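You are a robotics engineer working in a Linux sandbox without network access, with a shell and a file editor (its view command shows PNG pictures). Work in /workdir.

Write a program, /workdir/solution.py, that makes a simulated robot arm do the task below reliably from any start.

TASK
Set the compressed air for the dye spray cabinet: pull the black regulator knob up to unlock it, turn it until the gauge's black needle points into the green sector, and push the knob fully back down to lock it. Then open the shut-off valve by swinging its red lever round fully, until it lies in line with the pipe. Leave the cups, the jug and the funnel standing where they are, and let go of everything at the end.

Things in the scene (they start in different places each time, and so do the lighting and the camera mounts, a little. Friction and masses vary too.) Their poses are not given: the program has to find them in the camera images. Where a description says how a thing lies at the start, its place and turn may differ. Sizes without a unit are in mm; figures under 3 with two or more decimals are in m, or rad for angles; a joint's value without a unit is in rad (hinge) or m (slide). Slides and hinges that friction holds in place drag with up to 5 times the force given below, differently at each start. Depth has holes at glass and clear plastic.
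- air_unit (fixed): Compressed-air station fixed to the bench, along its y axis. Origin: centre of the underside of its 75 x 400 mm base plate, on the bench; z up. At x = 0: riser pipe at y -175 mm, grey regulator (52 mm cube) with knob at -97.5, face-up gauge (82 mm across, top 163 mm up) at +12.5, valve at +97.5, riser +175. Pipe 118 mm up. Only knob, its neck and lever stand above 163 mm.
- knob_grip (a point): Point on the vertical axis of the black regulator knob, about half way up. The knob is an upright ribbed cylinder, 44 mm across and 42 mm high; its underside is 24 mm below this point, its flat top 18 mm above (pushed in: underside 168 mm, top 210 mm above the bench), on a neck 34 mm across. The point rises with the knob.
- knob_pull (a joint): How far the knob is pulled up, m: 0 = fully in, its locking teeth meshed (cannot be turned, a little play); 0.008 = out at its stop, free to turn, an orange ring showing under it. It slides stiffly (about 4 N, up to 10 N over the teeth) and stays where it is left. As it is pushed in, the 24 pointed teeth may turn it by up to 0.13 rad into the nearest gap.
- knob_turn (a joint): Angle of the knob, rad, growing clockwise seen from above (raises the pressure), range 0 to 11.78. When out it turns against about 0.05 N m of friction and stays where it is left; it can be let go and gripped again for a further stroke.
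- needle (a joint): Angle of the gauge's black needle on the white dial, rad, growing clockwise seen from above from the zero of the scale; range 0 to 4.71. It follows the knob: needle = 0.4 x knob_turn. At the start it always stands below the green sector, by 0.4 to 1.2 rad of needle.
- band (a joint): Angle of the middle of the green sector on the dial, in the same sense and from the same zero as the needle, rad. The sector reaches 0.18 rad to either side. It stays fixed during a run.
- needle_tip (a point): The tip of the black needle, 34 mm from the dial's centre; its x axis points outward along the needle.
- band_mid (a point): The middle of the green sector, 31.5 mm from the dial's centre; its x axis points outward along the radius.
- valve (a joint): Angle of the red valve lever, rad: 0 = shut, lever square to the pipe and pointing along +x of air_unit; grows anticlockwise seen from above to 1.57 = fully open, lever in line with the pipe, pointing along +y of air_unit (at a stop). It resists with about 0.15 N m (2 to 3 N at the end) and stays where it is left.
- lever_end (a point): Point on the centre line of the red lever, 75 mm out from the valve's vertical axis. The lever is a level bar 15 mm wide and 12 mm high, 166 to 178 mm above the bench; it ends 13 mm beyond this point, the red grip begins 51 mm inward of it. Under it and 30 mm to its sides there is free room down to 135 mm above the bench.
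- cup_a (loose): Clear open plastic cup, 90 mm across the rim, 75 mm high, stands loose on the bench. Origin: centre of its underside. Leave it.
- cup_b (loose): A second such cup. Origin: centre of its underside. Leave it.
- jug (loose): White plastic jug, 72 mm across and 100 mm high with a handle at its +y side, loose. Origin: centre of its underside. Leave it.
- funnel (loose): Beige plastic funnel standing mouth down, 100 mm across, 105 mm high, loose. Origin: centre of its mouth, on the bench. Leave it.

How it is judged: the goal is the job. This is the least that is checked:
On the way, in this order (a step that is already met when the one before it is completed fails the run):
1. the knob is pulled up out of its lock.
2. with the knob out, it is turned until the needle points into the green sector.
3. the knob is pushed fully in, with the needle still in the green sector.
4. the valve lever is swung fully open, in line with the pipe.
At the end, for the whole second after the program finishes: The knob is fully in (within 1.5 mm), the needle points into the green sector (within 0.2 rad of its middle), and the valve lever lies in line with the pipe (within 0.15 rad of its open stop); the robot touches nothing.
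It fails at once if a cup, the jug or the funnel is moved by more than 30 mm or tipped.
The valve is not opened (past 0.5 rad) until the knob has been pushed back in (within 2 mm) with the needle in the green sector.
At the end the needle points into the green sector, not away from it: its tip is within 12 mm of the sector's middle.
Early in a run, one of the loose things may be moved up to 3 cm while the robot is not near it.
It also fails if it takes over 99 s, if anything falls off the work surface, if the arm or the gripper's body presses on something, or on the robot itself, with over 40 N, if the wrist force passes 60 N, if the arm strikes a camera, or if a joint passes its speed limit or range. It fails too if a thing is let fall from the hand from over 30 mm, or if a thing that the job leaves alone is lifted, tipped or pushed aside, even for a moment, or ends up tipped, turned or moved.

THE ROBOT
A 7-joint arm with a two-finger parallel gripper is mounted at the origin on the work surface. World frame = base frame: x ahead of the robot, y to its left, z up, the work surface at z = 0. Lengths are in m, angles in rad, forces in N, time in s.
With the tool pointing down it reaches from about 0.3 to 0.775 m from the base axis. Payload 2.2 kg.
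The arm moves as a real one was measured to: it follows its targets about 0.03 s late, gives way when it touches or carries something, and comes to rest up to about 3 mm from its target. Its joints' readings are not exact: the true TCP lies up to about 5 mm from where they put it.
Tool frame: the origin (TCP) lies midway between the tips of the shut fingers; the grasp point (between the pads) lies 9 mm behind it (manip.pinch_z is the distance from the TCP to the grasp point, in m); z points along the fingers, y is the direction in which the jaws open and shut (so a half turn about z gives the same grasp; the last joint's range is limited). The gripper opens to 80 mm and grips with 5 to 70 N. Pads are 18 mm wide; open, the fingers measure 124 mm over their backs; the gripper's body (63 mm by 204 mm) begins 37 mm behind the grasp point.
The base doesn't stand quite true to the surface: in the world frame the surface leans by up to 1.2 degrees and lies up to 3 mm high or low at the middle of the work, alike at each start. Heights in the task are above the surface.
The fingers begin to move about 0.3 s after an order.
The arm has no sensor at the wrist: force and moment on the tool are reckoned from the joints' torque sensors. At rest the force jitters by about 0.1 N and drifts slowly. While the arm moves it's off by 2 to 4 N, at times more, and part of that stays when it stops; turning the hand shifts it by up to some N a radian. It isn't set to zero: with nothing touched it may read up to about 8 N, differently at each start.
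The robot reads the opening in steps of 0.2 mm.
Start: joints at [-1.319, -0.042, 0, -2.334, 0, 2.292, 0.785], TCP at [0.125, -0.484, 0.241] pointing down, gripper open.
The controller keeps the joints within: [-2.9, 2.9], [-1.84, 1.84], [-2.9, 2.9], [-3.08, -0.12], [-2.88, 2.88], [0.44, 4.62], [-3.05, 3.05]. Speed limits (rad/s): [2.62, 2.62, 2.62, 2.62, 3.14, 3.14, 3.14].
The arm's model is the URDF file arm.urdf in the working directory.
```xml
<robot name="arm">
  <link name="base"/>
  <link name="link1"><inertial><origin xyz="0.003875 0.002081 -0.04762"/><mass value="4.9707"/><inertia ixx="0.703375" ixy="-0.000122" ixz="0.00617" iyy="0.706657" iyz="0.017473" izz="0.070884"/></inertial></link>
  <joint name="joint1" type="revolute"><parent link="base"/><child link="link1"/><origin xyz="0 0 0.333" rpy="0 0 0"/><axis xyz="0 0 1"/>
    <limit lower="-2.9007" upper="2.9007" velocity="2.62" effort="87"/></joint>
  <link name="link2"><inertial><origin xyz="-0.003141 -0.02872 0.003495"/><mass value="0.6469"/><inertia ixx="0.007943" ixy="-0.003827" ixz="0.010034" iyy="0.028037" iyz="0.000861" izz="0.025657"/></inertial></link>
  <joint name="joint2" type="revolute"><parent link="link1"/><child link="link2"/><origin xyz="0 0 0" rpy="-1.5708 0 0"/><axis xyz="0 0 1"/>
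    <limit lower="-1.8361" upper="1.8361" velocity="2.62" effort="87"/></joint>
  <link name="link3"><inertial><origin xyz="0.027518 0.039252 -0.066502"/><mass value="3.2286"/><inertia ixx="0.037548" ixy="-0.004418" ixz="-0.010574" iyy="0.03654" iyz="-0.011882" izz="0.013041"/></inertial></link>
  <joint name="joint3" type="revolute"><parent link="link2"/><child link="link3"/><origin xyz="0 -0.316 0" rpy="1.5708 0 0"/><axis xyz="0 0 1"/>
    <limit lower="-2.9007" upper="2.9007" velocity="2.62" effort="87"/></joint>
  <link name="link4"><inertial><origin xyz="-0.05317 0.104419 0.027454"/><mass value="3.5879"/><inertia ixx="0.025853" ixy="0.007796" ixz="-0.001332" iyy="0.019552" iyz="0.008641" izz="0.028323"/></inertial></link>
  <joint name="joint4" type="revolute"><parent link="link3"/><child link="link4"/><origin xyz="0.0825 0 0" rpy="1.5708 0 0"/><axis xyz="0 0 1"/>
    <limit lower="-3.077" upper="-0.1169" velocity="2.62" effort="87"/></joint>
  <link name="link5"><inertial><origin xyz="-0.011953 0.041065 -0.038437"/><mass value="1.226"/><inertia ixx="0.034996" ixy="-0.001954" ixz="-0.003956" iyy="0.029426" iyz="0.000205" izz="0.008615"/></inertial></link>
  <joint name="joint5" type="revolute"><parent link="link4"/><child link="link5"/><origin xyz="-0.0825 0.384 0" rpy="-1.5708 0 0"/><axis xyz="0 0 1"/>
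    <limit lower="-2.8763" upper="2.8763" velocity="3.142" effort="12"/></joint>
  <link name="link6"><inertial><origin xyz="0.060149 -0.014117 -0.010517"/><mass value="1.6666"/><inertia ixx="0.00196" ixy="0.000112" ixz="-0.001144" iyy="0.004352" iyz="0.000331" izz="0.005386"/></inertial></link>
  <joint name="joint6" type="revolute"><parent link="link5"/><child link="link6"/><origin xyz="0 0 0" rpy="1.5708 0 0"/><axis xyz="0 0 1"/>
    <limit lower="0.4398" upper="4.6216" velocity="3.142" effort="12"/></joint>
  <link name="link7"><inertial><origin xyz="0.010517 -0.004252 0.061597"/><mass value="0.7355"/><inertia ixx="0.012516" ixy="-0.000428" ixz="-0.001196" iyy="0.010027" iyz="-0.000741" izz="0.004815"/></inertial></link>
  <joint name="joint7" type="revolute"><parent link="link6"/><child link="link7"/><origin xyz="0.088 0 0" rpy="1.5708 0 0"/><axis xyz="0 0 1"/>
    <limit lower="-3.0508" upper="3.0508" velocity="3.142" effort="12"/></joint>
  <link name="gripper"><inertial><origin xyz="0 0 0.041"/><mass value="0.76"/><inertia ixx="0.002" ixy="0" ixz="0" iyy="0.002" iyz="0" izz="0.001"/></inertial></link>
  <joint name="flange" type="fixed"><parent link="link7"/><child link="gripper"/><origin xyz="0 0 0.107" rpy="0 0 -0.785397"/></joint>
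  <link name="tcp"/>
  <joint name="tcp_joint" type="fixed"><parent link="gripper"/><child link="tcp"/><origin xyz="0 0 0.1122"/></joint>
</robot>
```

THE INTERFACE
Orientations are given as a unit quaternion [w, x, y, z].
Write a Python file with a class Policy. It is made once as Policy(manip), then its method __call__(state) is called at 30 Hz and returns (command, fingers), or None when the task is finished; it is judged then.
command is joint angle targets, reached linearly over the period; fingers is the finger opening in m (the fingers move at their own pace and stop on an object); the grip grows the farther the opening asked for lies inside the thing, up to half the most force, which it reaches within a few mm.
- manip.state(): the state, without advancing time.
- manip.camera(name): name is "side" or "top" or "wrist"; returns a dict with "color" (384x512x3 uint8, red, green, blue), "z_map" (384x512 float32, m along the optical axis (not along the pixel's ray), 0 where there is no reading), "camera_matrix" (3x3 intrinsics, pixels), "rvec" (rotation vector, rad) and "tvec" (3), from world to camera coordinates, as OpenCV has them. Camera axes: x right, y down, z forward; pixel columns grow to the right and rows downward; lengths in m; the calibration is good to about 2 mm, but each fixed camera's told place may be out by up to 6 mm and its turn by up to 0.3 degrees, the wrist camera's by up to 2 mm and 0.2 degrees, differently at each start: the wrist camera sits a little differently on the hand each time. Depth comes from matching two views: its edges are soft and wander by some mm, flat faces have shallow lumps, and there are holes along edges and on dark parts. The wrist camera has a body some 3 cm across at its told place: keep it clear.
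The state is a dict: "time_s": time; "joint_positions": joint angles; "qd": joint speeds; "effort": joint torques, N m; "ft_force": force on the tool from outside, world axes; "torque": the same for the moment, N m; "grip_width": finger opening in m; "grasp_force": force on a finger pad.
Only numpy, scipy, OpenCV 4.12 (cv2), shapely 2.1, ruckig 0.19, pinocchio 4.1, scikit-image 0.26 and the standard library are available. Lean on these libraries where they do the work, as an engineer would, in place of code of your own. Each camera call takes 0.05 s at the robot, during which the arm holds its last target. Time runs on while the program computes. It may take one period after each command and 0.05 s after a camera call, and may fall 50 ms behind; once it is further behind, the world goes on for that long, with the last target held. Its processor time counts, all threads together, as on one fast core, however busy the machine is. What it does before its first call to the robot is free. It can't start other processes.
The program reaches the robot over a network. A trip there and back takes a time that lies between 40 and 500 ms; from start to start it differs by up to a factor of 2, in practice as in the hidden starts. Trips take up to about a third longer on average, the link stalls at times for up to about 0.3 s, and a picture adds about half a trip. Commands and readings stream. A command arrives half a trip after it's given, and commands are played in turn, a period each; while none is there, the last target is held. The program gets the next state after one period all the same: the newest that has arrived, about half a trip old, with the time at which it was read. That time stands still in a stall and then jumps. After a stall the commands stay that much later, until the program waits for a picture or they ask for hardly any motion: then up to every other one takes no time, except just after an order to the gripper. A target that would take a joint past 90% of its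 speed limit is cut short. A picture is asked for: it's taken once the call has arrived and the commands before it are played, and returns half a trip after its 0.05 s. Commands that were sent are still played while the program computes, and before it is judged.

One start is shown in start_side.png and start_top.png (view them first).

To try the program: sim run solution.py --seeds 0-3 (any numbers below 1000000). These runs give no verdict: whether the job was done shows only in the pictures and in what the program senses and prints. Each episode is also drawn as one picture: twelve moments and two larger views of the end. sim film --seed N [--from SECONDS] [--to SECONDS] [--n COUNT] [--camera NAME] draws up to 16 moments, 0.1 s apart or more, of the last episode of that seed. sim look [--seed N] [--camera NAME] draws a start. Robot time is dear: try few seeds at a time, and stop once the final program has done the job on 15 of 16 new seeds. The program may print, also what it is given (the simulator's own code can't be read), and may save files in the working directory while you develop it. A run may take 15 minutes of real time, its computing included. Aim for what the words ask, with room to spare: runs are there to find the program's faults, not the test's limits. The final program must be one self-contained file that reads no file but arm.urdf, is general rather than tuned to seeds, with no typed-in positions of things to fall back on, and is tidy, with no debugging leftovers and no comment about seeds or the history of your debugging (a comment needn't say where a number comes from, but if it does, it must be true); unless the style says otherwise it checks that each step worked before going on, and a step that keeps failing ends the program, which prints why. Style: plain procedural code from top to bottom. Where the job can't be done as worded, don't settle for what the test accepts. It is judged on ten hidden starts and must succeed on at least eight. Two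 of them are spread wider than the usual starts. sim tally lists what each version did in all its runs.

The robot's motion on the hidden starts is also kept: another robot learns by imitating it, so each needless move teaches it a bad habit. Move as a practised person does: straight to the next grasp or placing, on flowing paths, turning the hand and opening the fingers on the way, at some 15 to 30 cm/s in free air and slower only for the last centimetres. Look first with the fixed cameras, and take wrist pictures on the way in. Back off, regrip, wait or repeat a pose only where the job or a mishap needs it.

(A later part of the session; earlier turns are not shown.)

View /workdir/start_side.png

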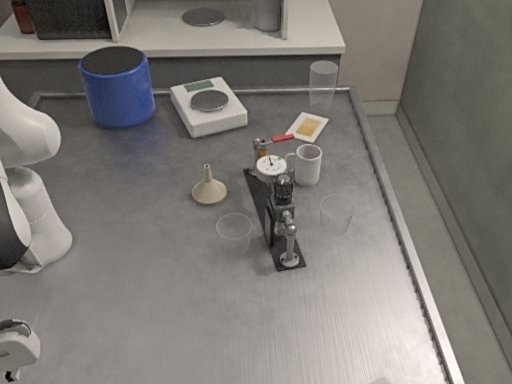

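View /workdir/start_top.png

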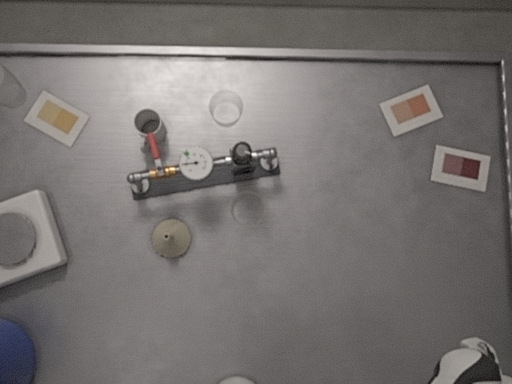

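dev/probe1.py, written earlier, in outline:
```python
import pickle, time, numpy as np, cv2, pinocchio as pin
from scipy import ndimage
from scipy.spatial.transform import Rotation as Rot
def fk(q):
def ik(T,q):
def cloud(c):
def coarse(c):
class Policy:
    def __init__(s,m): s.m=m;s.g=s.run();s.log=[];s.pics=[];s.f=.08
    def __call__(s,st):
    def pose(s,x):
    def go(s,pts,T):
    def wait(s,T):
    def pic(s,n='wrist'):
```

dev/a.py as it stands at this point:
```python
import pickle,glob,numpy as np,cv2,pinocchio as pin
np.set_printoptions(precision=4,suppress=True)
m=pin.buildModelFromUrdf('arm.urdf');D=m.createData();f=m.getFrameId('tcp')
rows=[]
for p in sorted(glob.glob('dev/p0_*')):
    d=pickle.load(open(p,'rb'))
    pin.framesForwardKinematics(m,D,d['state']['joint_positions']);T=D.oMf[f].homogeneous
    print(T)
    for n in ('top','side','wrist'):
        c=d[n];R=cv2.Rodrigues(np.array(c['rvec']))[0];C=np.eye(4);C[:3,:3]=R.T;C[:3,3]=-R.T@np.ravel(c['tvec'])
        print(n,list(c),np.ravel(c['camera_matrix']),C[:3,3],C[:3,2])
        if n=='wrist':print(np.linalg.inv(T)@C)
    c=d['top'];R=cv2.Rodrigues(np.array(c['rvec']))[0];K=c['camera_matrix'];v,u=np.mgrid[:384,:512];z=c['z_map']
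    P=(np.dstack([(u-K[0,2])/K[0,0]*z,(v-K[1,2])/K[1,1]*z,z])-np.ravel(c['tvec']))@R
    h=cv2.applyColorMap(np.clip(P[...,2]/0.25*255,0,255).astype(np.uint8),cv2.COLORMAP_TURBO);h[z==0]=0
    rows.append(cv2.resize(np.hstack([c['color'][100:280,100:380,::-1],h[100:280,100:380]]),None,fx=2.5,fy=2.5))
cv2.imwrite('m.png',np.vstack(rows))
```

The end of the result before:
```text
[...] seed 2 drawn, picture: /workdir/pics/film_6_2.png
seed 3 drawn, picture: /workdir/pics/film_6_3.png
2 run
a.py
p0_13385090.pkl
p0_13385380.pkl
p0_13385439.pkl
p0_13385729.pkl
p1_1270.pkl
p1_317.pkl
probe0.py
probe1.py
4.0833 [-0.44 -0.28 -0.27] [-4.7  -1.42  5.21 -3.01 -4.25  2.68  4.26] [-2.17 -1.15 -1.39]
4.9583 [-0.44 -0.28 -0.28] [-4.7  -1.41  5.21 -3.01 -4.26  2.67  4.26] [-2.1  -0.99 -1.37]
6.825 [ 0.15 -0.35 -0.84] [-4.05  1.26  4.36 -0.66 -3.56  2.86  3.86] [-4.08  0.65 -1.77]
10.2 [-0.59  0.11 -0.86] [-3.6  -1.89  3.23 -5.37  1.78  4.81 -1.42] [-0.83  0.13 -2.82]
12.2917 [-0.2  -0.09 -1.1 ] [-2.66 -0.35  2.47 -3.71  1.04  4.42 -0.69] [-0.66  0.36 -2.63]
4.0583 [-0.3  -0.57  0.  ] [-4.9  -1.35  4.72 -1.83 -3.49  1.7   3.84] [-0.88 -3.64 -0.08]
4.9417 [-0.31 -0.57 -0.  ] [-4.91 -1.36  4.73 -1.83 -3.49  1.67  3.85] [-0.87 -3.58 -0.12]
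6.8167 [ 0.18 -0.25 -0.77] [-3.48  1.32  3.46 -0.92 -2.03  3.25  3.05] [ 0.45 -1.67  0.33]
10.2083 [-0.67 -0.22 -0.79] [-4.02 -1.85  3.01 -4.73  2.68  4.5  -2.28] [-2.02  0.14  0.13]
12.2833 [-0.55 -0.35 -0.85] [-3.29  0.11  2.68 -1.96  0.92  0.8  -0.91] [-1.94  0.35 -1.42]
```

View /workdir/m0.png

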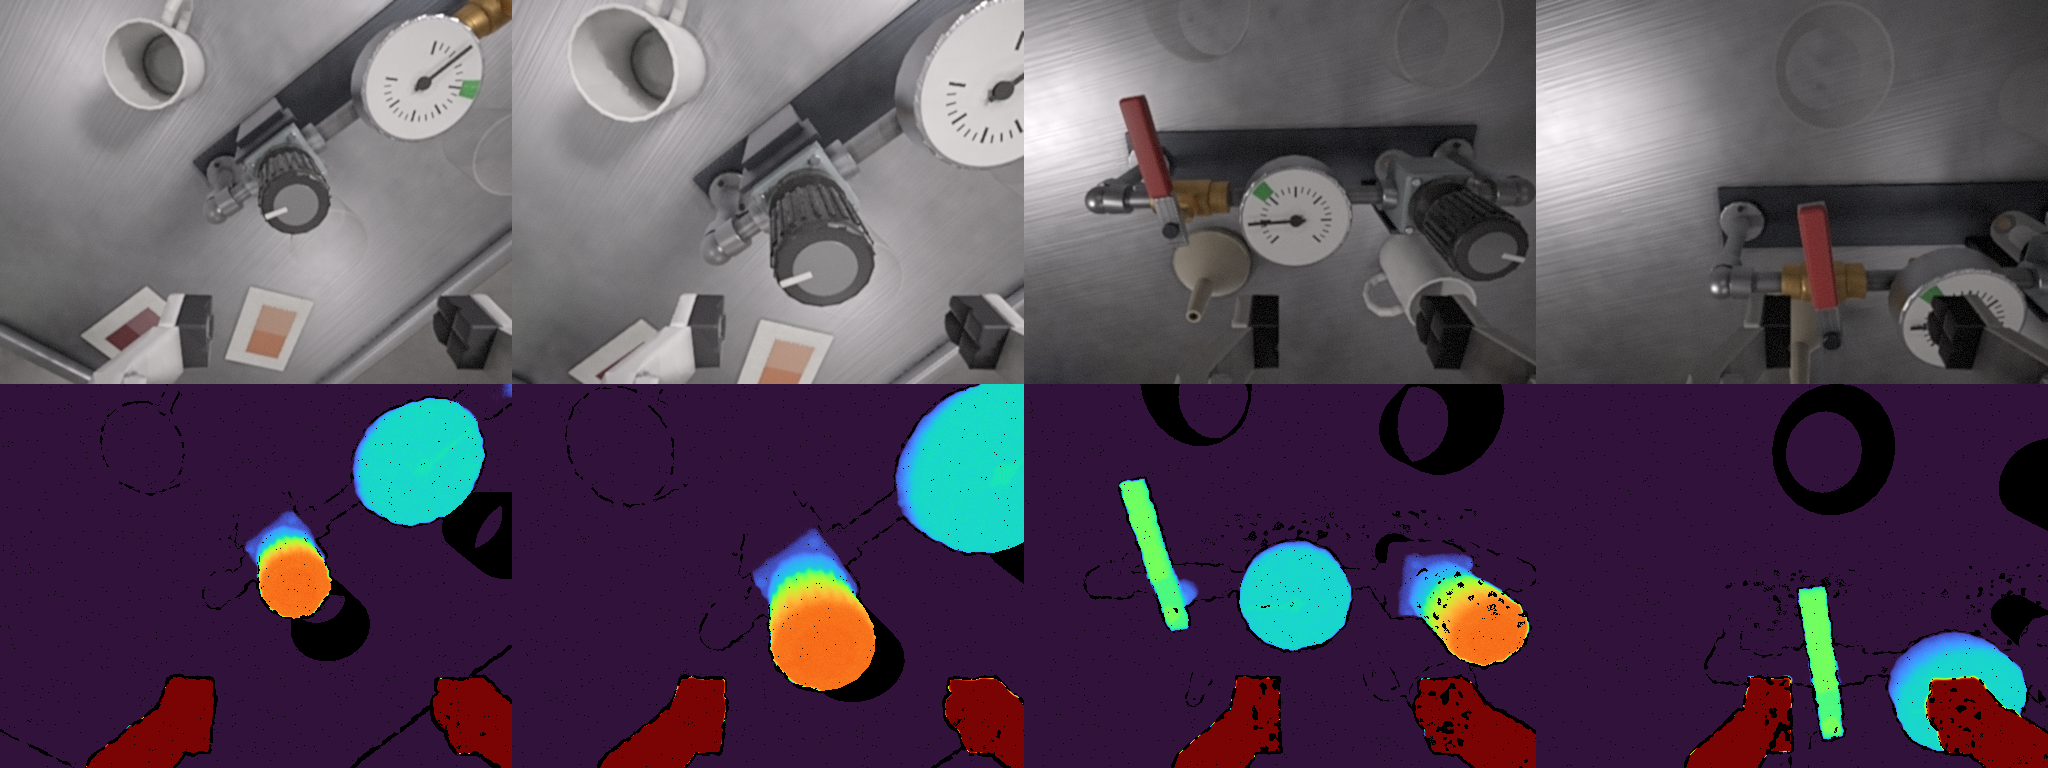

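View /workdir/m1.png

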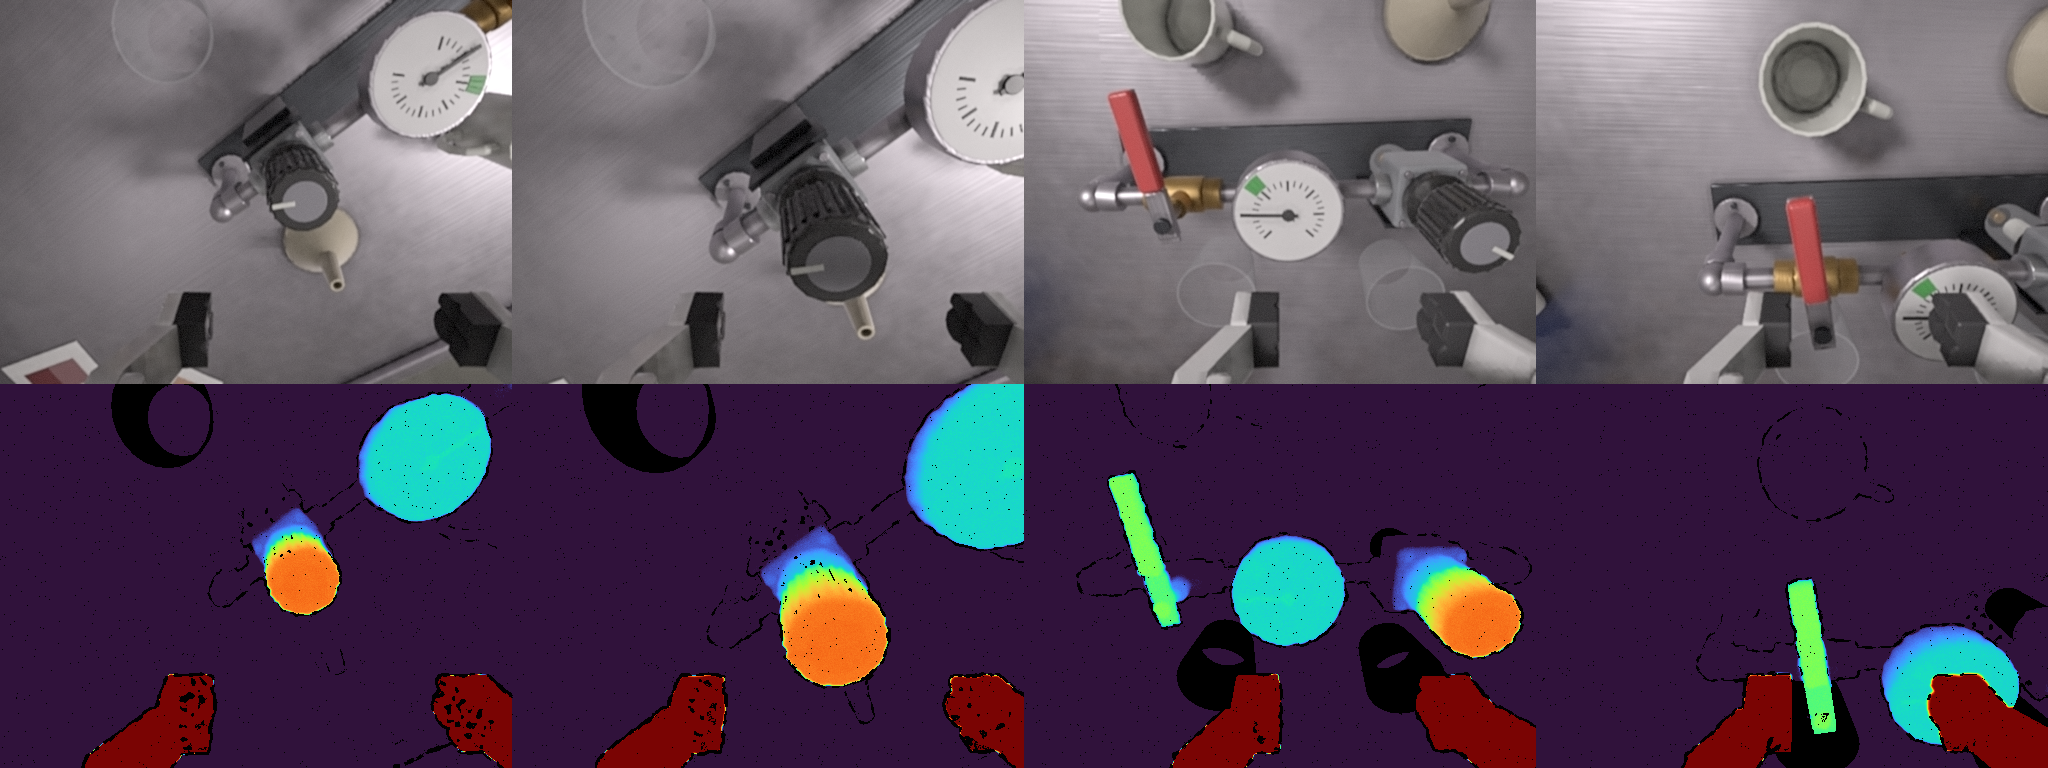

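```bash
cd /workdir; cat > dev/c.py <<'E'
import pickle,glob,numpy as np,cv2,sys
sys.path.insert(0,'dev');from probe1 import *
np.set_printoptions(precision=2,suppress=True)
def ortho(c,U,ctr,half,res,img=None):
    a=np.arange(-half,half+res/2,res);X,Y=np.meshgrid(a,-a)
    P=np.stack([X+ctr[0],Y+ctr[1],0*X+ctr[2]],-1)@U[:3,:3].T+U[:3,3]
    R=cv2.Rodrigues(np.array(c['rvec']))[0];p=(P@R.T+np.ravel(c['tvec']))@c['camera_matrix'].T
    return cv2.remap(c['color'] if img is None else img,(p[...,0]/p[...,2]).astype('f'),(p[...,1]/p[...,2]).astype('f'),cv2.INTER_LINEAR)
out=[]
for j,p in enumerate(sorted(glob.glob('dev/p1_*'))):
    log,pics=pickle.load(open(p,'rb'))
    for n,c,st,U,q in (pics[1],pics[2],pics[3],pics[4]):
        P=(cloud(c)-U[:3,3])@U[:3,:3];row=[]
        for ctr,r in (([0,.0125,.163],.041),([0,-.0975,.21],.022)):
            ctr=np.array(ctr);d=np.linalg.norm(P[...,:2]-ctr[:2],axis=2)
            ctr[2]=np.median(P[d<r*.6][:,2]);m=(d<r+.012)&(abs(P[...,2]-ctr[2])<.002)
            pp=P[d<r*.7];w=np.linalg.lstsq(np.c_[pp[:,:2],np.ones(len(pp))],pp[:,2],rcond=None)[0]
            o=ortho(c,U,ctr,r*1.25,r*2.5/400)[:400,:400];mm=ortho(c,U,ctr,r*1.25,r*2.5/400,m.astype('f'))[:400,:400]>.5
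            mm=ndimage.binary_fill_holes(mm);cy,cx=ndimage.center_of_mass(mm)
            print(j,(ctr+[(cx-200)*r/160,-(cy-200)*r/160,0])*1e3,round(np.sqrt(mm.sum()/np.pi)*r/160*1e3,1),np.degrees(w[:2]),end=' | ')
            o=np.ascontiguousarray(o[...,::-1]);cv2.drawContours(o,cv2.findContours(mm.astype(np.uint8),0,1)[0],-1,(0,0,255));row.append(o)
        print()
        out.append(np.vstack(row))
cv2.imwrite('m.png',np.vstack([np.hstack([out[0],out[2],out[3]]),np.hstack([out[4],out[6],out[7]])]))
E
python3 dev/c.py
```

View /workdir/m.png

```text
0 [ -4.02  12.83 160.73] 39.3 [46.67 54.02] | 0 [ -2.02 -96.27 207.61] 20.0 [-0.41  0.87] | 
0 [ -3.98  12.86 160.77] 39.2 [45.52 54.82] | 0 [ -1.91 -96.48 207.57] 20.0 [-0.45  0.77] | 
0 [ -7.34   1.79 160.82] 32.3 [12.96 -3.55] | 0 [ -1.43 -96.4  207.76] 20.5 [-0.04  0.  ] | 
0 [ -6.03  12.7  160.42] 38.5 [ 29.89 142.53] | 0 [ -3.75 -95.71 207.17] 20.3 [-106.1   -66.91] | 
1 [ -3.69  17.45 160.63] 39.0 [44.21 55.35] | 1 [ -0.7  -90.96 207.32] 20.1 [0.03 2.53] | 
1 [ -3.68  17.59 160.6 ] 38.9 [44.97 53.41] | 1 [ -0.74 -90.83 207.37] 20.0 [-0.05  2.52] | 
1 [ -7.52   4.27 160.46] 30.5 [-10.59 -37.64] | 1 [ -0.4  -91.13 207.34] 20.2 [0.3 2.4] | 
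1 [ -1.6   17.77 160.97] 38.7 [ 28.64 145.14] | 1 [  1.73 -90.69 207.22] 20.0 [-76.98 -38.99] |
```

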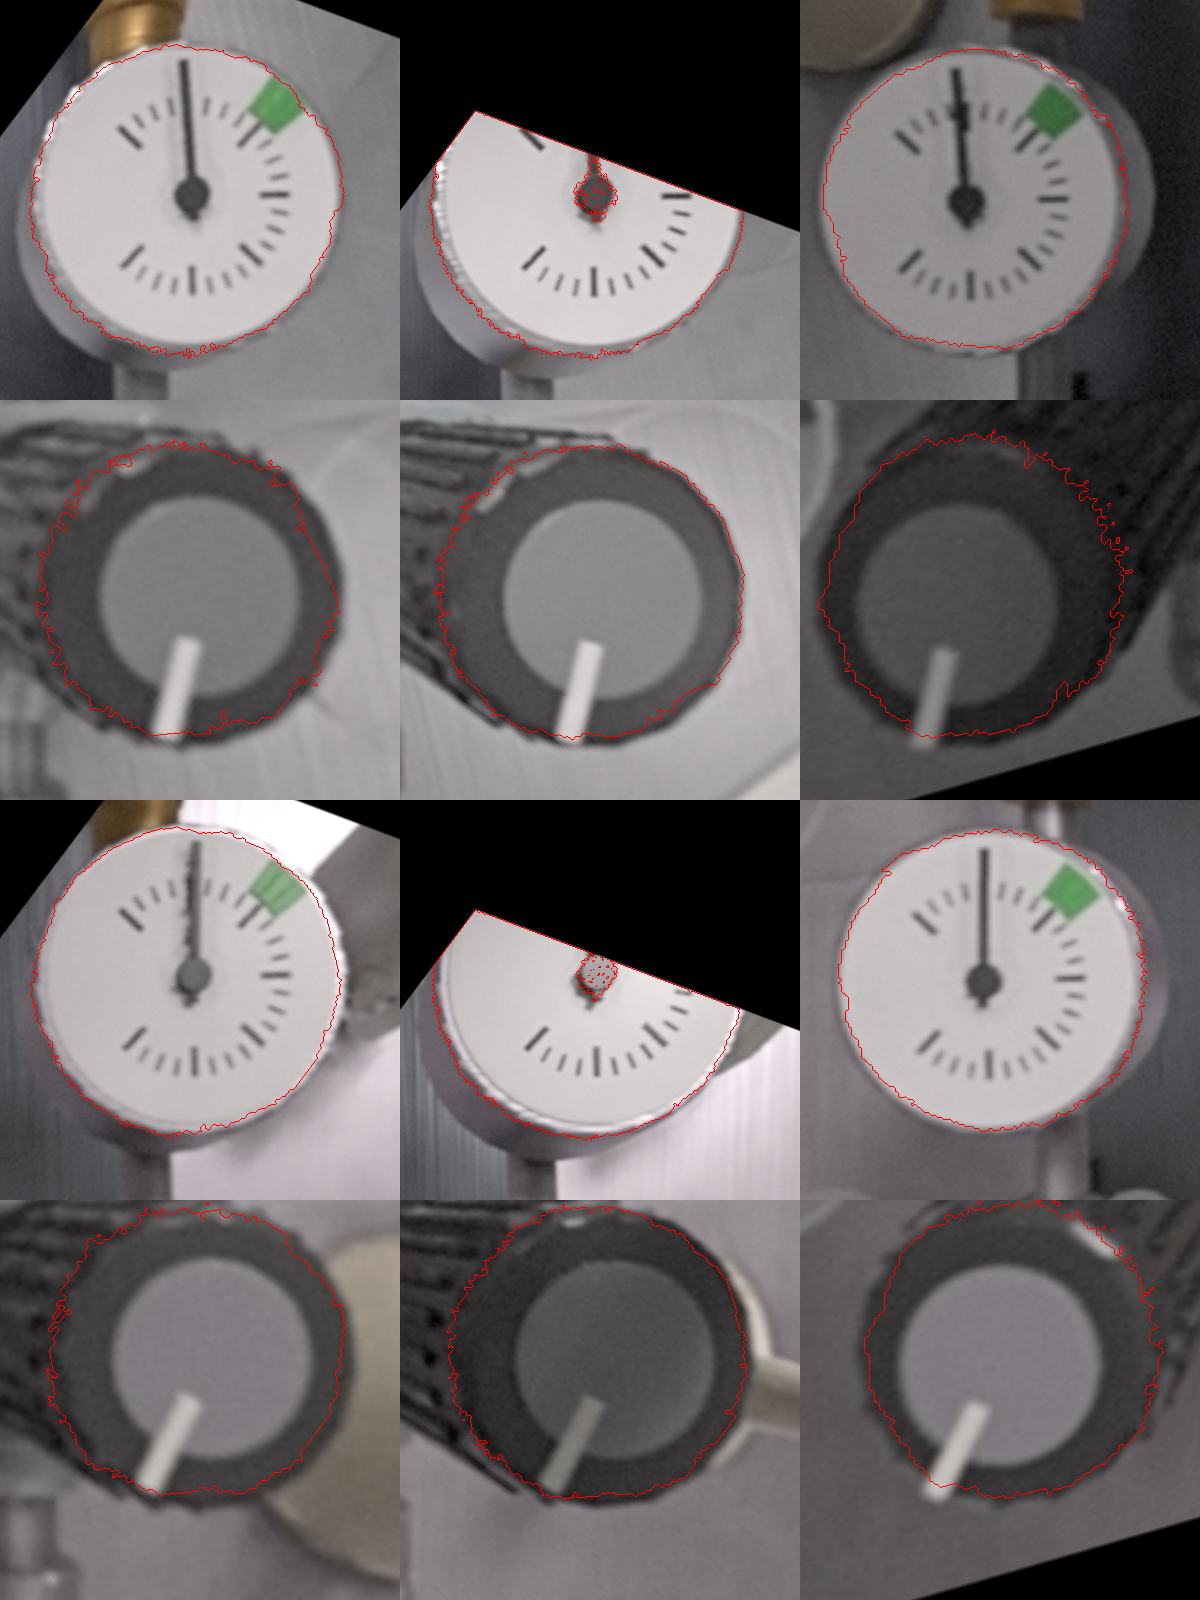

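```bash
cd /workdir; cat > solution.py <<'E'
"""Set the air regulator (pull, turn, push), then open the shut-off valve.

All places are in the bench frame: z along the bench's normal, z = 0 on the bench.
A hand pose is [x, y, z, yaw, pitch, roll] of the TCP there; with the three angles
at zero the fingers point straight down and the tool's x lies along the frame's x.
The job is run(); it and every move are generators that yield one command a period.
"""
from types import SimpleNamespace

import cv2
import numpy as np
import pinocchio as pin
import ruckig
from scipy import interpolate, ndimage
from scipy.spatial.transform import Rotation

cv2.setNumThreads(1)

DT = 1 / 30
TRIES = 3

# The air unit (m, rad).
GAUGE_TOP, GAUGE_RADIUS, DIAL_RADIUS, NEEDLE_HEIGHT = 0.163, 0.041, 0.0383, 0.0015
KNOB_TOP, KNOB_GRIP, KNOB_RADIUS, CAP_RADIUS = 0.210, 0.192, 0.022, 0.0137
KNOB_TRAVEL, TOOTH, NEEDLE_PER_KNOB = 0.008, 2 * np.pi / 24, 0.4
KNOB_TO_GAUGE, GAUGE_TO_VALVE = 0.110, 0.085
LEVER_TOP, LEVER_MID, LEVER_WIDTH, LEVER_HOLD = 0.178, 0.172, 0.015, 0.068

# What counts as done.
NEEDLE_OK, KNOB_IN_OK, LEVER_OK = 0.12, 0.0012, 0.08

# The hand.
KNOB_OPENING, LEVER_OPENING = 0.066, 0.042
TURN_WEIGHT = 0.17  # m of path that count as much as a radian of hand turn
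WRIST_LIMIT = 2.9
FINGER_DELAY = 0.3

MODEL = pin.buildModelFromUrdf("arm.urdf")
DATA = MODEL.createData()
TCP = MODEL.getFrameId("tcp")
MOVED_JOINTS = [0, 1, 3, 4, 5, 6]
DOWN = np.diag([1.0, -1.0, -1.0])


class Failure(Exception):
    """A step that cannot be completed; the text says why."""


# ---------------------------------------------------------------- geometry

def wrap(angle):
    return (angle + np.pi) % (2 * np.pi) - np.pi


def heading(angle):
    return np.array([np.cos(angle), np.sin(angle), 0.0])


def bearing(vector):
    return np.arctan2(vector[1], vector[0])


def hand_pose(point, yaw, up=0.0):
    return np.array([point[0], point[1], point[2] + up, yaw, 0.0, 0.0])


def forward(q):
    pin.framesForwardKinematics(MODEL, DATA, q)
    return DATA.oMf[TCP].copy()


def pose_of(bench, q):
    tool = bench.actInv(forward(q))
    return np.r_[tool.translation, Rotation.from_matrix(tool.rotation @ DOWN).as_euler("ZYX")]


def joints_for(bench, pose, q):
    """Joint angles near q that put the hand at pose, with the elbow kept upright."""
    goal = bench * pin.SE3(Rotation.from_euler("ZYX", pose[3:]).as_matrix() @ DOWN, pose[:3])
    q = q.copy()
    for _ in range(20):
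        tool = forward(q)
        error = np.r_[goal.translation - tool.translation, pin.log3(goal.rotation @ tool.rotation.T)]
        if np.abs(error).max() < 1e-6:
            if np.all(q > MODEL.lowerPositionLimit + 0.02) and np.all(q < MODEL.upperPositionLimit - 0.02):
                return q
            break
        jacobian = pin.computeFrameJacobian(MODEL, DATA, q, TCP, pin.LOCAL_WORLD_ALIGNED)
        q[MOVED_JOINTS] += np.linalg.solve(jacobian[:, MOVED_JOINTS], error)
    raise Failure(f"the arm cannot reach the pose {np.round(pose[:4], 3)}")


def yaw_range(point):
    """The hand yaws that the last joint allows above a point."""
    middle = bearing(point) + np.pi / 4
    return middle - WRIST_LIMIT, middle + WRIST_LIMIT


# ---------------------------------------------------------------- seeing

def make_view(picture, bench):
    """A picture with its camera pose and each pixel's point (NaN in holes), in the bench frame."""
    rotation = cv2.Rodrigues(np.asarray(picture["rvec"], float))[0]
    to_camera = pin.SE3(rotation, np.ravel(picture["tvec"]).astype(float)) * bench
    matrix = np.asarray(picture["camera_matrix"])
    z = np.where(picture["z_map"] > 0, picture["z_map"], np.nan)
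    rows, columns = np.ogrid[:z.shape[0], :z.shape[1]]
    local = np.dstack([(columns - matrix[0, 2]) / matrix[0, 0] * z, (rows - matrix[1, 2]) / matrix[1, 1] * z, z])
    points = (local.reshape(-1, 3) - to_camera.translation) @ to_camera.rotation
    return SimpleNamespace(color=picture["color"], matrix=matrix, to_camera=to_camera,
                           points=points.reshape(local.shape))


def colors_at(view, points):
    """The picture's colours at a 2-D array of points."""
    pixels = (points @ view.to_camera.rotation.T + view.to_camera.translation) @ view.matrix.T
    pixels = (pixels[..., :2] / pixels[..., 2:]).astype(np.float32)
    return cv2.remap(view.color, pixels, None, cv2.INTER_LINEAR, borderMode=cv2.BORDER_REPLICATE).astype(np.float32)


def distances(points, centre):
    return np.hypot(points[..., 0] - centre[0], points[..., 1] - centre[1])


def find_bench(picture):
    """The bench frame, from a plane fitted to the low points within the arm's reach."""
    points = make_view(picture, pin.SE3.Identity()).points[::4, ::4].reshape(-1, 3)
    reach = distances(points, (0, 0))
    points = points[(reach > 0.25) & (reach < 0.8) & (points[:, 0] > 0.1) & (np.abs(points[:, 2]) < 0.03)]
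    design = np.c_[points[:, :2], np.ones(len(points))]
    on_plane = np.ones(len(points), bool)
    for tolerance in (0.012, 0.008, 0.006, 0.006):
        plane = np.linalg.lstsq(design[on_plane], points[on_plane, 2], rcond=None)[0]
        on_plane = np.abs(design @ plane - points[:, 2]) < tolerance
    return pin.SE3(pin.exp3(np.array([plane[1], -plane[0], 0.0])), np.array([0.0, 0.0, plane[2]]))


def make_unit(gauge, knob):
    """The air unit's pose and its valve's axis, from the centres of its gauge's and knob's tops."""
    along = bearing(gauge - knob)
    valve = gauge + GAUGE_TO_VALVE * heading(along) + [0, 0, LEVER_MID - GAUGE_TOP]
    return SimpleNamespace(gauge=gauge, knob=knob, valve=valve, yaw=wrap(along - np.pi / 2))


def find_unit(view):
    """The air unit in a fixed camera's view: a disc of the gauge's size and height, the knob beside it."""
    height = view.points[..., 2]
    level = (np.abs(height - GAUGE_TOP) < 0.013).astype(np.uint8)
    level = cv2.morphologyEx(level, cv2.MORPH_CLOSE, np.ones((3, 3), np.uint8))
    level = cv2.morphologyEx(level, cv2.MORPH_OPEN, cv2.getStructuringElement(cv2.MORPH_ELLIPSE, (11, 11)))
    labels, count = ndimage.label(level)
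    knob_high = view.points[np.abs(height - KNOB_TOP) < 0.012]
    best, unit = 0.02, None
    for label in range(1, count + 1):
        disc = view.points[(labels == label) & np.isfinite(height)]
        if len(disc) < 100:
            continue
        gauge = disc.mean(axis=0)
        top = knob_high[np.abs(distances(knob_high, gauge) - KNOB_TO_GAUGE) < 0.035]
        if len(top) < 25:
            continue
        knob = np.median(top, axis=0)
        half_axes = 2 * np.sqrt(np.linalg.eigvalsh(np.cov(disc[:, :2].T)))
        misfit = max(np.abs(half_axes - GAUGE_RADIUS).max(), abs(distances(knob, gauge) - KNOB_TO_GAUGE))
        if misfit < best:
            best, unit = misfit, make_unit(gauge, knob)
    return unit


def find_disc(view, guess, radius, pale_radius):
    """The centre of a round flat top near guess: height from depth, place from the rim of its pale middle."""
    points = view.points[::2, ::2].reshape(-1, 3)
    points = points[(distances(points, guess) < radius + 0.02) & (np.abs(points[:, 2] - guess[2]) < 0.018)]
    if len(points) < 100:
        return None
    top = points[np.abs(points[:, 2] - np.percentile(points[:, 2], 70)) < 0.002]
    centre = top.mean(axis=0)
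    middle = top[distances(top, centre) < 0.7 * radius]
    if len(middle) < 30:
        return None
    centre[2] = np.median(middle[:, 2])

    step, search = 0.0004, 0.006
    half = int((pale_radius + search) / step) + 3
    y, x = np.mgrid[-half:half + 1, -half:half + 1] * step
    grey = colors_at(view, centre + np.dstack([x, y, 0 * x])).mean(axis=2)
    grey = cv2.GaussianBlur(np.log(grey + 10), (0, 0), 1.2)
    slope = np.dstack(np.gradient(grey)[::-1])
    slope /= np.linalg.norm(slope, axis=2, keepdims=True) + 0.01
    r = np.hypot(x, y) + 1e-9
    ring = np.exp(-0.5 * ((r - pale_radius) / step) ** 2)
    inward = -np.dstack([x, y]) * (ring / r / ring.sum())[..., None]
    n = int(search / step)
    score = cv2.matchTemplate(slope.astype(np.float32), inward[n:-n, n:-n].astype(np.float32), cv2.TM_CCORR)
    if score.max() < 0.15:
        return None
    row, column = ndimage.center_of_mass(np.maximum(score - 0.85 * score.max(), 0))
    return centre + np.array([column - n, row - n, 0]) * step


def read_gauge(view, gauge):
    """How far the needle has to go clockwise to the middle of the green sector; None if unreadable."""
    angles = np.radians(np.arange(0, 360, 0.5))
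    spokes = np.c_[np.cos(angles), np.sin(angles), 0 * angles]

    def polar(inner, outer, up):
        return colors_at(view, gauge + [0, 0, up] + np.arange(inner, outer, 0.0005)[:, None, None] * spokes)

    rim = polar(0.029, 0.0345, 0.0).mean(axis=0)
    green = (rim[:, 1] - (rim[:, 0] + rim[:, 2]) / 2) / np.median(rim)
    green -= np.median(green)
    sector = angles[green > 0.5 * green.max()]
    if green.max() < 0.04 or np.ptp(wrap(sector - sector[0])) > 0.6:
        return None
    sector = sector[0] + wrap(sector - sector[0])
    band = (sector.min() + sector.max()) / 2

    shade = np.log(polar(0.008, 0.033, NEEDLE_HEIGHT)[..., 1] + 10)
    thin_dark = ndimage.grey_closing(shade, size=(1, 41), mode="wrap") - shade
    line = ndimage.gaussian_filter1d(np.sqrt(thin_dark).mean(axis=0), 2, mode="wrap")
    needle = angles[line.argmax()]
    if line.max() < 1.2 * line[np.abs(wrap(angles - needle)) > 0.15].max():
        return None
    return wrap(needle - band)


def survey(view, unit):
    """The unit measured afresh in a wrist view, with the needle's error and the knob's height over the gauge."""
    gauge = find_disc(view, unit.gauge, GAUGE_RADIUS, DIAL_RADIUS)
    knob = find_disc(view, unit.knob, KNOB_RADIUS, CAP_RADIUS)
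    if gauge is None or knob is None or abs(distances(knob, gauge) - KNOB_TO_GAUGE) > 0.004:
        return None
    unit = make_unit(gauge, knob)
    unit.knob_out = knob[2] - gauge[2] - (KNOB_TOP - GAUGE_TOP)
    unit.needle_error = read_gauge(view, gauge)
    return None if unit.needle_error is None else unit


def find_lever(view, unit):
    """The lever's angle from shut, from the top face of its red grip; None if it is not seen."""
    red, green, blue = np.moveaxis(view.color.astype(np.float32), 2, 0)
    points = view.points[red > 1.25 * np.maximum(green, blue) + 5]
    points = points[(np.abs(distances(points, unit.valve) - 0.06) < 0.03) & (np.abs(points[:, 2] - unit.valve[2]) < 0.015)]
    if len(points) < 100:
        return None
    top = points[points[:, 2] > np.percentile(points[:, 2], 70) - 0.002]
    return wrap(bearing(top.mean(axis=0) - unit.valve) - unit.yaw)


# ---------------------------------------------------------------- moving

def curve(*corners):
    """A smooth path from the first pose to the last, drawn towards those between (Bezier)."""
    return interpolate.BPoly(np.array(corners)[:, None, :], [0, 1])(np.linspace(0, 1, 200))


def follow(robot, path, speed, acceleration=0.7, fingers=None, lead=np.inf):
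    """Run along a path from rest to rest; order the fingers lead seconds before its end."""
    steps = np.diff(path, axis=0) * [1, 1, 1, TURN_WEIGHT, TURN_WEIGHT, TURN_WEIGHT]
    length = np.r_[0, np.cumsum(np.linalg.norm(steps, axis=1) + 1e-9)]
    pose_at = interpolate.make_interp_spline(length, path, k=1)
    limits, timing = ruckig.InputParameter(1), ruckig.Trajectory(1)
    limits.target_position = [length[-1]]
    limits.max_velocity, limits.max_acceleration, limits.max_jerk = [speed], [acceleration], [6 * acceleration]
    ruckig.Ruckig(1).calculate(limits, timing)
    for t in np.linspace(0, timing.duration, int(timing.duration / DT) + 2)[1:]:
        if fingers is not None and timing.duration - t <= lead:
            robot.fingers = fingers
        robot.pose = pose_at(timing.at_time(t)[0][0])
        robot.q = joints_for(robot.bench, robot.pose, robot.q)
        yield


def shift(robot, up=0.0, turn=0.0, speed=0.03, acceleration=0.2):
    """Move the hand along, or turn it about, the bench's normal."""
    yield from follow(robot, curve(robot.pose, robot.pose + [0, 0, up, turn, 0, 0]), speed, acceleration)


def wait_for(robot, done, timeout):
    """Hold still until done(state); returns whether that came in time."""
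    for _ in range(int(timeout / DT)):
        if done(robot.state):
            return True
        yield
    return False


def hold(robot, t):
    for _ in range(int(t / DT)):
        yield


def holds(state, width):
    return state["grasp_force"] > 15 and abs(state["grip_width"] - width) < 0.006


def take_hold(robot, pose, width):
    """Come down over a part and shut the fingers on it; returns whether it is held."""
    above = pose + [0, 0, 0.6 * (robot.pose[2] - pose[2]), 0, 0, 0]
    level = np.r_[pose[:2], above[2] + 0.2 * (robot.pose[2] - pose[2]), pose[3:]]
    yield from follow(robot, curve(robot.pose, level, above, pose), 0.22, 0.5, width - 0.012, FINGER_DELAY)
    return (yield from wait_for(robot, lambda state: holds(state, width), 2.5))


def let_go(robot, opening):
    width = robot.state["grip_width"]
    robot.fingers = opening
    if not (yield from wait_for(robot, lambda state: state["grip_width"] > width + 0.002, 2.5)):
        raise Failure("the fingers do not open")


def leave_for(robot, pose, fingers=None):
    """Rise clear of the part just let go and sweep on to pose."""
    clear = np.r_[robot.pose[:2], pose[2], robot.pose[3:]]
    yield from follow(robot, curve(robot.pose, clear, clear, pose), 0.28, fingers=fingers, lead=0.5)


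def wrist_look(robot, measure, what):
    """Measure something in a wrist picture; if that fails, again from a little higher up."""
    for attempt in range(TRIES):
        if attempt:
            yield from shift(robot, up=0.02, turn=-0.15, speed=0.2, acceleration=0.7)
        yield from hold(robot, 0.1)
        view = make_view(robot.manip.camera("wrist"), robot.bench)
        result = measure(view)
        if result is not None:
            return result, view
    raise Failure(f"the wrist camera cannot make out {what}")


# ---------------------------------------------------------------- the job

def run(robot):
    picture = robot.manip.camera("top")
    robot.bench = find_bench(picture)
    robot.pose = pose_of(robot.bench, robot.q)
    unit = find_unit(make_view(picture, robot.bench))
    print(unit)
    low, high = yaw_range(unit.knob)
    yaw = np.clip(unit.yaw + 2.5, low + 3.3, high)
    middle = (unit.gauge + unit.knob) / 2
    look = hand_pose(middle - 0.036 * heading(yaw - 1.0), yaw, up=0.11)
    robot.tag = "in"
    rise = robot.pose + 0.3 * (look - robot.pose)
    rise[2] = look[2]
    yield from follow(robot, curve(robot.pose, rise, look), 0.36, fingers=KNOB_OPENING, lead=1.2)
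    unit, view = yield from wrist_look(robot, lambda view: survey(view, unit), "the gauge and the knob")
    print(unit)
    robot.tag = "grip"
    grip = hand_pose(unit.knob, yaw, KNOB_GRIP - KNOB_TOP - robot.manip.pinch_z)
    print((yield from take_hold(robot, grip, 2 * KNOB_RADIUS)))
    yield from hold(robot, 0.5)
    robot.tag = "pull"
    yield from shift(robot, up=0.014, speed=0.012)
    yield from hold(robot, 0.5)
    robot.tag = "turn"
    turn = TOOTH * round(unit.needle_error / NEEDLE_PER_KNOB / TOOTH)
    print("turn", turn)
    yield from shift(robot, up=-0.003, turn=-turn, speed=0.24, acceleration=0.6)
    yield from hold(robot, 0.5)
    robot.tag = "push"
    yield from shift(robot, up=-0.017, speed=0.012)
    yield from hold(robot, 0.5)
    robot.tag = "go"
    yield from let_go(robot, KNOB_OPENING)
    look = hand_pose(unit.gauge + 0.015 * heading(unit.yaw) - 0.02 * heading(unit.yaw + np.pi / 2), unit.yaw, 0.118)
    yield from leave_for(robot, look, LEVER_OPENING)
    unit, view = yield from wrist_look(robot, lambda view: survey(view, unit), "the gauge and the knob")
    angle = find_lever(view, unit)
    print(unit, angle)
    robot.tag = "lgrip"

    def on_lever(angle):
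        return hand_pose(unit.valve + LEVER_HOLD * heading(unit.yaw + angle), unit.yaw + angle, -robot.manip.pinch_z)
    print((yield from take_hold(robot, on_lever(angle), LEVER_WIDTH)))
    robot.tag = "swing"
    yield from follow(robot, np.array([on_lever(a) for a in np.linspace(angle, np.pi / 2 + 0.05, 200)]), 0.2, 0.4)
    yield from hold(robot, 0.5)
    robot.tag = "end"
    yield from let_go(robot, LEVER_OPENING)
    yield from shift(robot, up=0.07, speed=0.25, acceleration=0.7)
    angle, view = yield from wrist_look(robot, lambda view: find_lever(view, unit), "the lever")
    print(angle)


class Policy:
    def __init__(self, manip):
        self.robot = SimpleNamespace(manip=manip, state=None, bench=None, pose=None, q=None, fingers=0.08)
        self.job = run(self.robot)

    def __call__(self, state):
        robot = self.robot
        robot.state = state
        if robot.q is None:
            robot.q = np.array(state["joint_positions"], float)
        try:
            next(self.job)
        except StopIteration:
            return None
        except Failure as failure:
            print(f"Stopped: {failure}.")
            return None
        return robot.q, robot.fingers
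E
cat > dev/tail.py <<'E'

import pickle as _pk, time as _t
class _M:
    def __init__(s,m): s.m=m; s.pinch_z=m.pinch_z; s.pics=[]
    def state(s): return s.m.state()
    def camera(s,n):
        c=s.m.camera(n); s.pics.append((n,c,s.m.state())); return c
_P=Policy
class Policy(_P):
    def __init__(s,m):
        s.mm=_M(m); _P.__init__(s,s.mm); s.log=[]
    def __call__(s,st):
        o=_P.__call__(s,st); r=s.robot
        if o is None:
            name='dev/logs/r_%d.pkl'%int(abs(s.mm.pics[0][1]['tvec'].ravel()[0])*1e7)
            print(name, 'end t', st['time_s'])
            _pk.dump((s.log,s.mm.pics,r.bench.homogeneous),open(name,'wb'))
        else: s.log.append((st,r.q.copy(),r.fingers,r.pose.copy(),getattr(r,'tag','')))
        return o
E
mkdir -p dev/logs
cat > dev/t.py <<'E'
import pickle,glob,sys,time,numpy as np
sys.path.insert(0,'.');from solution import *
np.set_printoptions(precision=4,suppress=True)
for p in sorted(glob.glob('dev/p0_*')):
    d=pickle.load(open(p,'rb'));t=time.time();B=find_bench(d['top']);u=find_unit(make_view(d['top'],B));print(time.time()-t,u);print('  side',find_unit(make_view(d['side'],B)))
for p in sorted(glob.glob('dev/p1_*')):
    log,pics=pickle.load(open(p,'rb'));B=find_bench(pics[0][1]);u=find_unit(make_view(pics[0][1],B))
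    for k in (1,2,4,5):
        t=time.time();v=make_view(pics[k][1],B);s=survey(v,u);print(k,round(time.time()-t,3),s,find_lever(v,s or last)); last=s or last
E
python3 dev/t.py
```

```text
0.06340599060058594 namespace(gauge=array([ 0.6169, -0.115 ,  0.1631]), knob=array([ 0.5924, -0.2196,  0.2078]), valve=array([ 0.6364, -0.0323,  0.1721]), yaw=np.float64(-0.23082211784257645))
  side namespace(gauge=array([ 0.6154, -0.1205,  0.1618]), knob=array([ 0.5929, -0.2263,  0.2068]), valve=array([ 0.6332, -0.0374,  0.1708]), yaw=np.float64(-0.21032778272096175))
0.05430173873901367 namespace(gauge=array([ 0.5069, -0.0743,  0.1624]), knob=array([ 0.5154, -0.183 ,  0.2092]), valve=array([0.5002, 0.0105, 0.1714]), yaw=np.float64(0.07841397449380683))
  side namespace(gauge=array([ 0.5133, -0.0941,  0.1607]), knob=array([ 0.5207, -0.2034,  0.2071]), valve=array([ 0.5076, -0.0093,  0.1697]), yaw=np.float64(0.0674918780233682))
0.06324291229248047 namespace(gauge=array([0.4931, 0.043 , 0.1641]), knob=array([ 0.4964, -0.0661,  0.2094]), valve=array([0.4905, 0.1279, 0.1731]), yaw=np.float64(0.030409915267729293))
  side namespace(gauge=array([0.4945, 0.04  , 0.156 ]), knob=array([ 0.499 , -0.0658,  0.2018]), valve=array([0.4909, 0.1249, 0.165 ]), yaw=np.float64(0.04211149739018438))
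0.055152177810668945 namespace(gauge=array([0.5852, 0.1217, 0.1619]), knob=array([0.5493, 0.0183, 0.2098]), valve=array([0.6131, 0.202 , 0.1709]), yaw=np.float64(-0.3343805559640116))
  side namespace(gauge=array([0.5848, 0.1151, 0.1688]), knob=array([0.5525, 0.0052, 0.2117]), valve=array([0.6088, 0.1966, 0.1778]), yaw=np.float64(-0.28606344157265173))
1 0.027 namespace(gauge=array([ 0.6143, -0.1122,  0.1612]), knob=array([ 0.5918, -0.2211,  0.2078]), valve=array([ 0.6314, -0.029 ,  0.1702]), yaw=np.float64(-0.20324481463529587), knob_out=np.float64(-0.0003851830518559751), needle_error=np.float64(0.8115781021773634)) None
2 0.018 namespace(gauge=array([ 0.6142, -0.1123,  0.1613]), knob=array([ 0.5918, -0.2211,  0.2078]), valve=array([ 0.6314, -0.029 ,  0.1703]), yaw=np.float64(-0.2029291205064876), knob_out=np.float64(-0.0004764347046107009), needle_error=np.float64(0.8115781021773634)) None
4 0.019 namespace(gauge=array([ 0.6104, -0.1125,  0.1606]), knob=array([ 0.5859, -0.2209,  0.2076]), valve=array([ 0.6291, -0.0296,  0.1696]), yaw=np.float64(-0.22217512072169399), knob_out=np.float64(-3.144972372942645e-06), needle_error=np.float64(0.8508480103472356)) 0.11263803435120368
5 0.012 None 0.12715099543035846
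1 0.019 namespace(gauge=array([0.4912, 0.0506, 0.1622]), knob=array([ 0.4979, -0.0598,  0.2087]), valve=array([0.4861, 0.1355, 0.1712]), yaw=np.float64(0.06059315477008642), knob_out=np.float64(-0.0005033728292599404), needle_error=np.float64(0.8115781021773634)) None
2 0.018 namespace(gauge=array([0.4912, 0.0507, 0.1622]), knob=array([ 0.4979, -0.0598,  0.2088]), valve=array([0.4861, 0.1355, 0.1712]), yaw=np.float64(0.06036288178614324), knob_out=np.float64(-0.0004489104277914935), needle_error=np.float64(0.8115781021773634)) None
4 0.017 namespace(gauge=array([0.4901, 0.0494, 0.1622]), knob=array([ 0.4963, -0.0608,  0.2085]), valve=array([0.4853, 0.1342, 0.1712]), yaw=np.float64(0.05624447203067362), knob_out=np.float64(-0.0006730715312625868), needle_error=np.float64(0.7853981633974483)) 0.1150144508143649
5 0.013 None 0.13594856760839624
```

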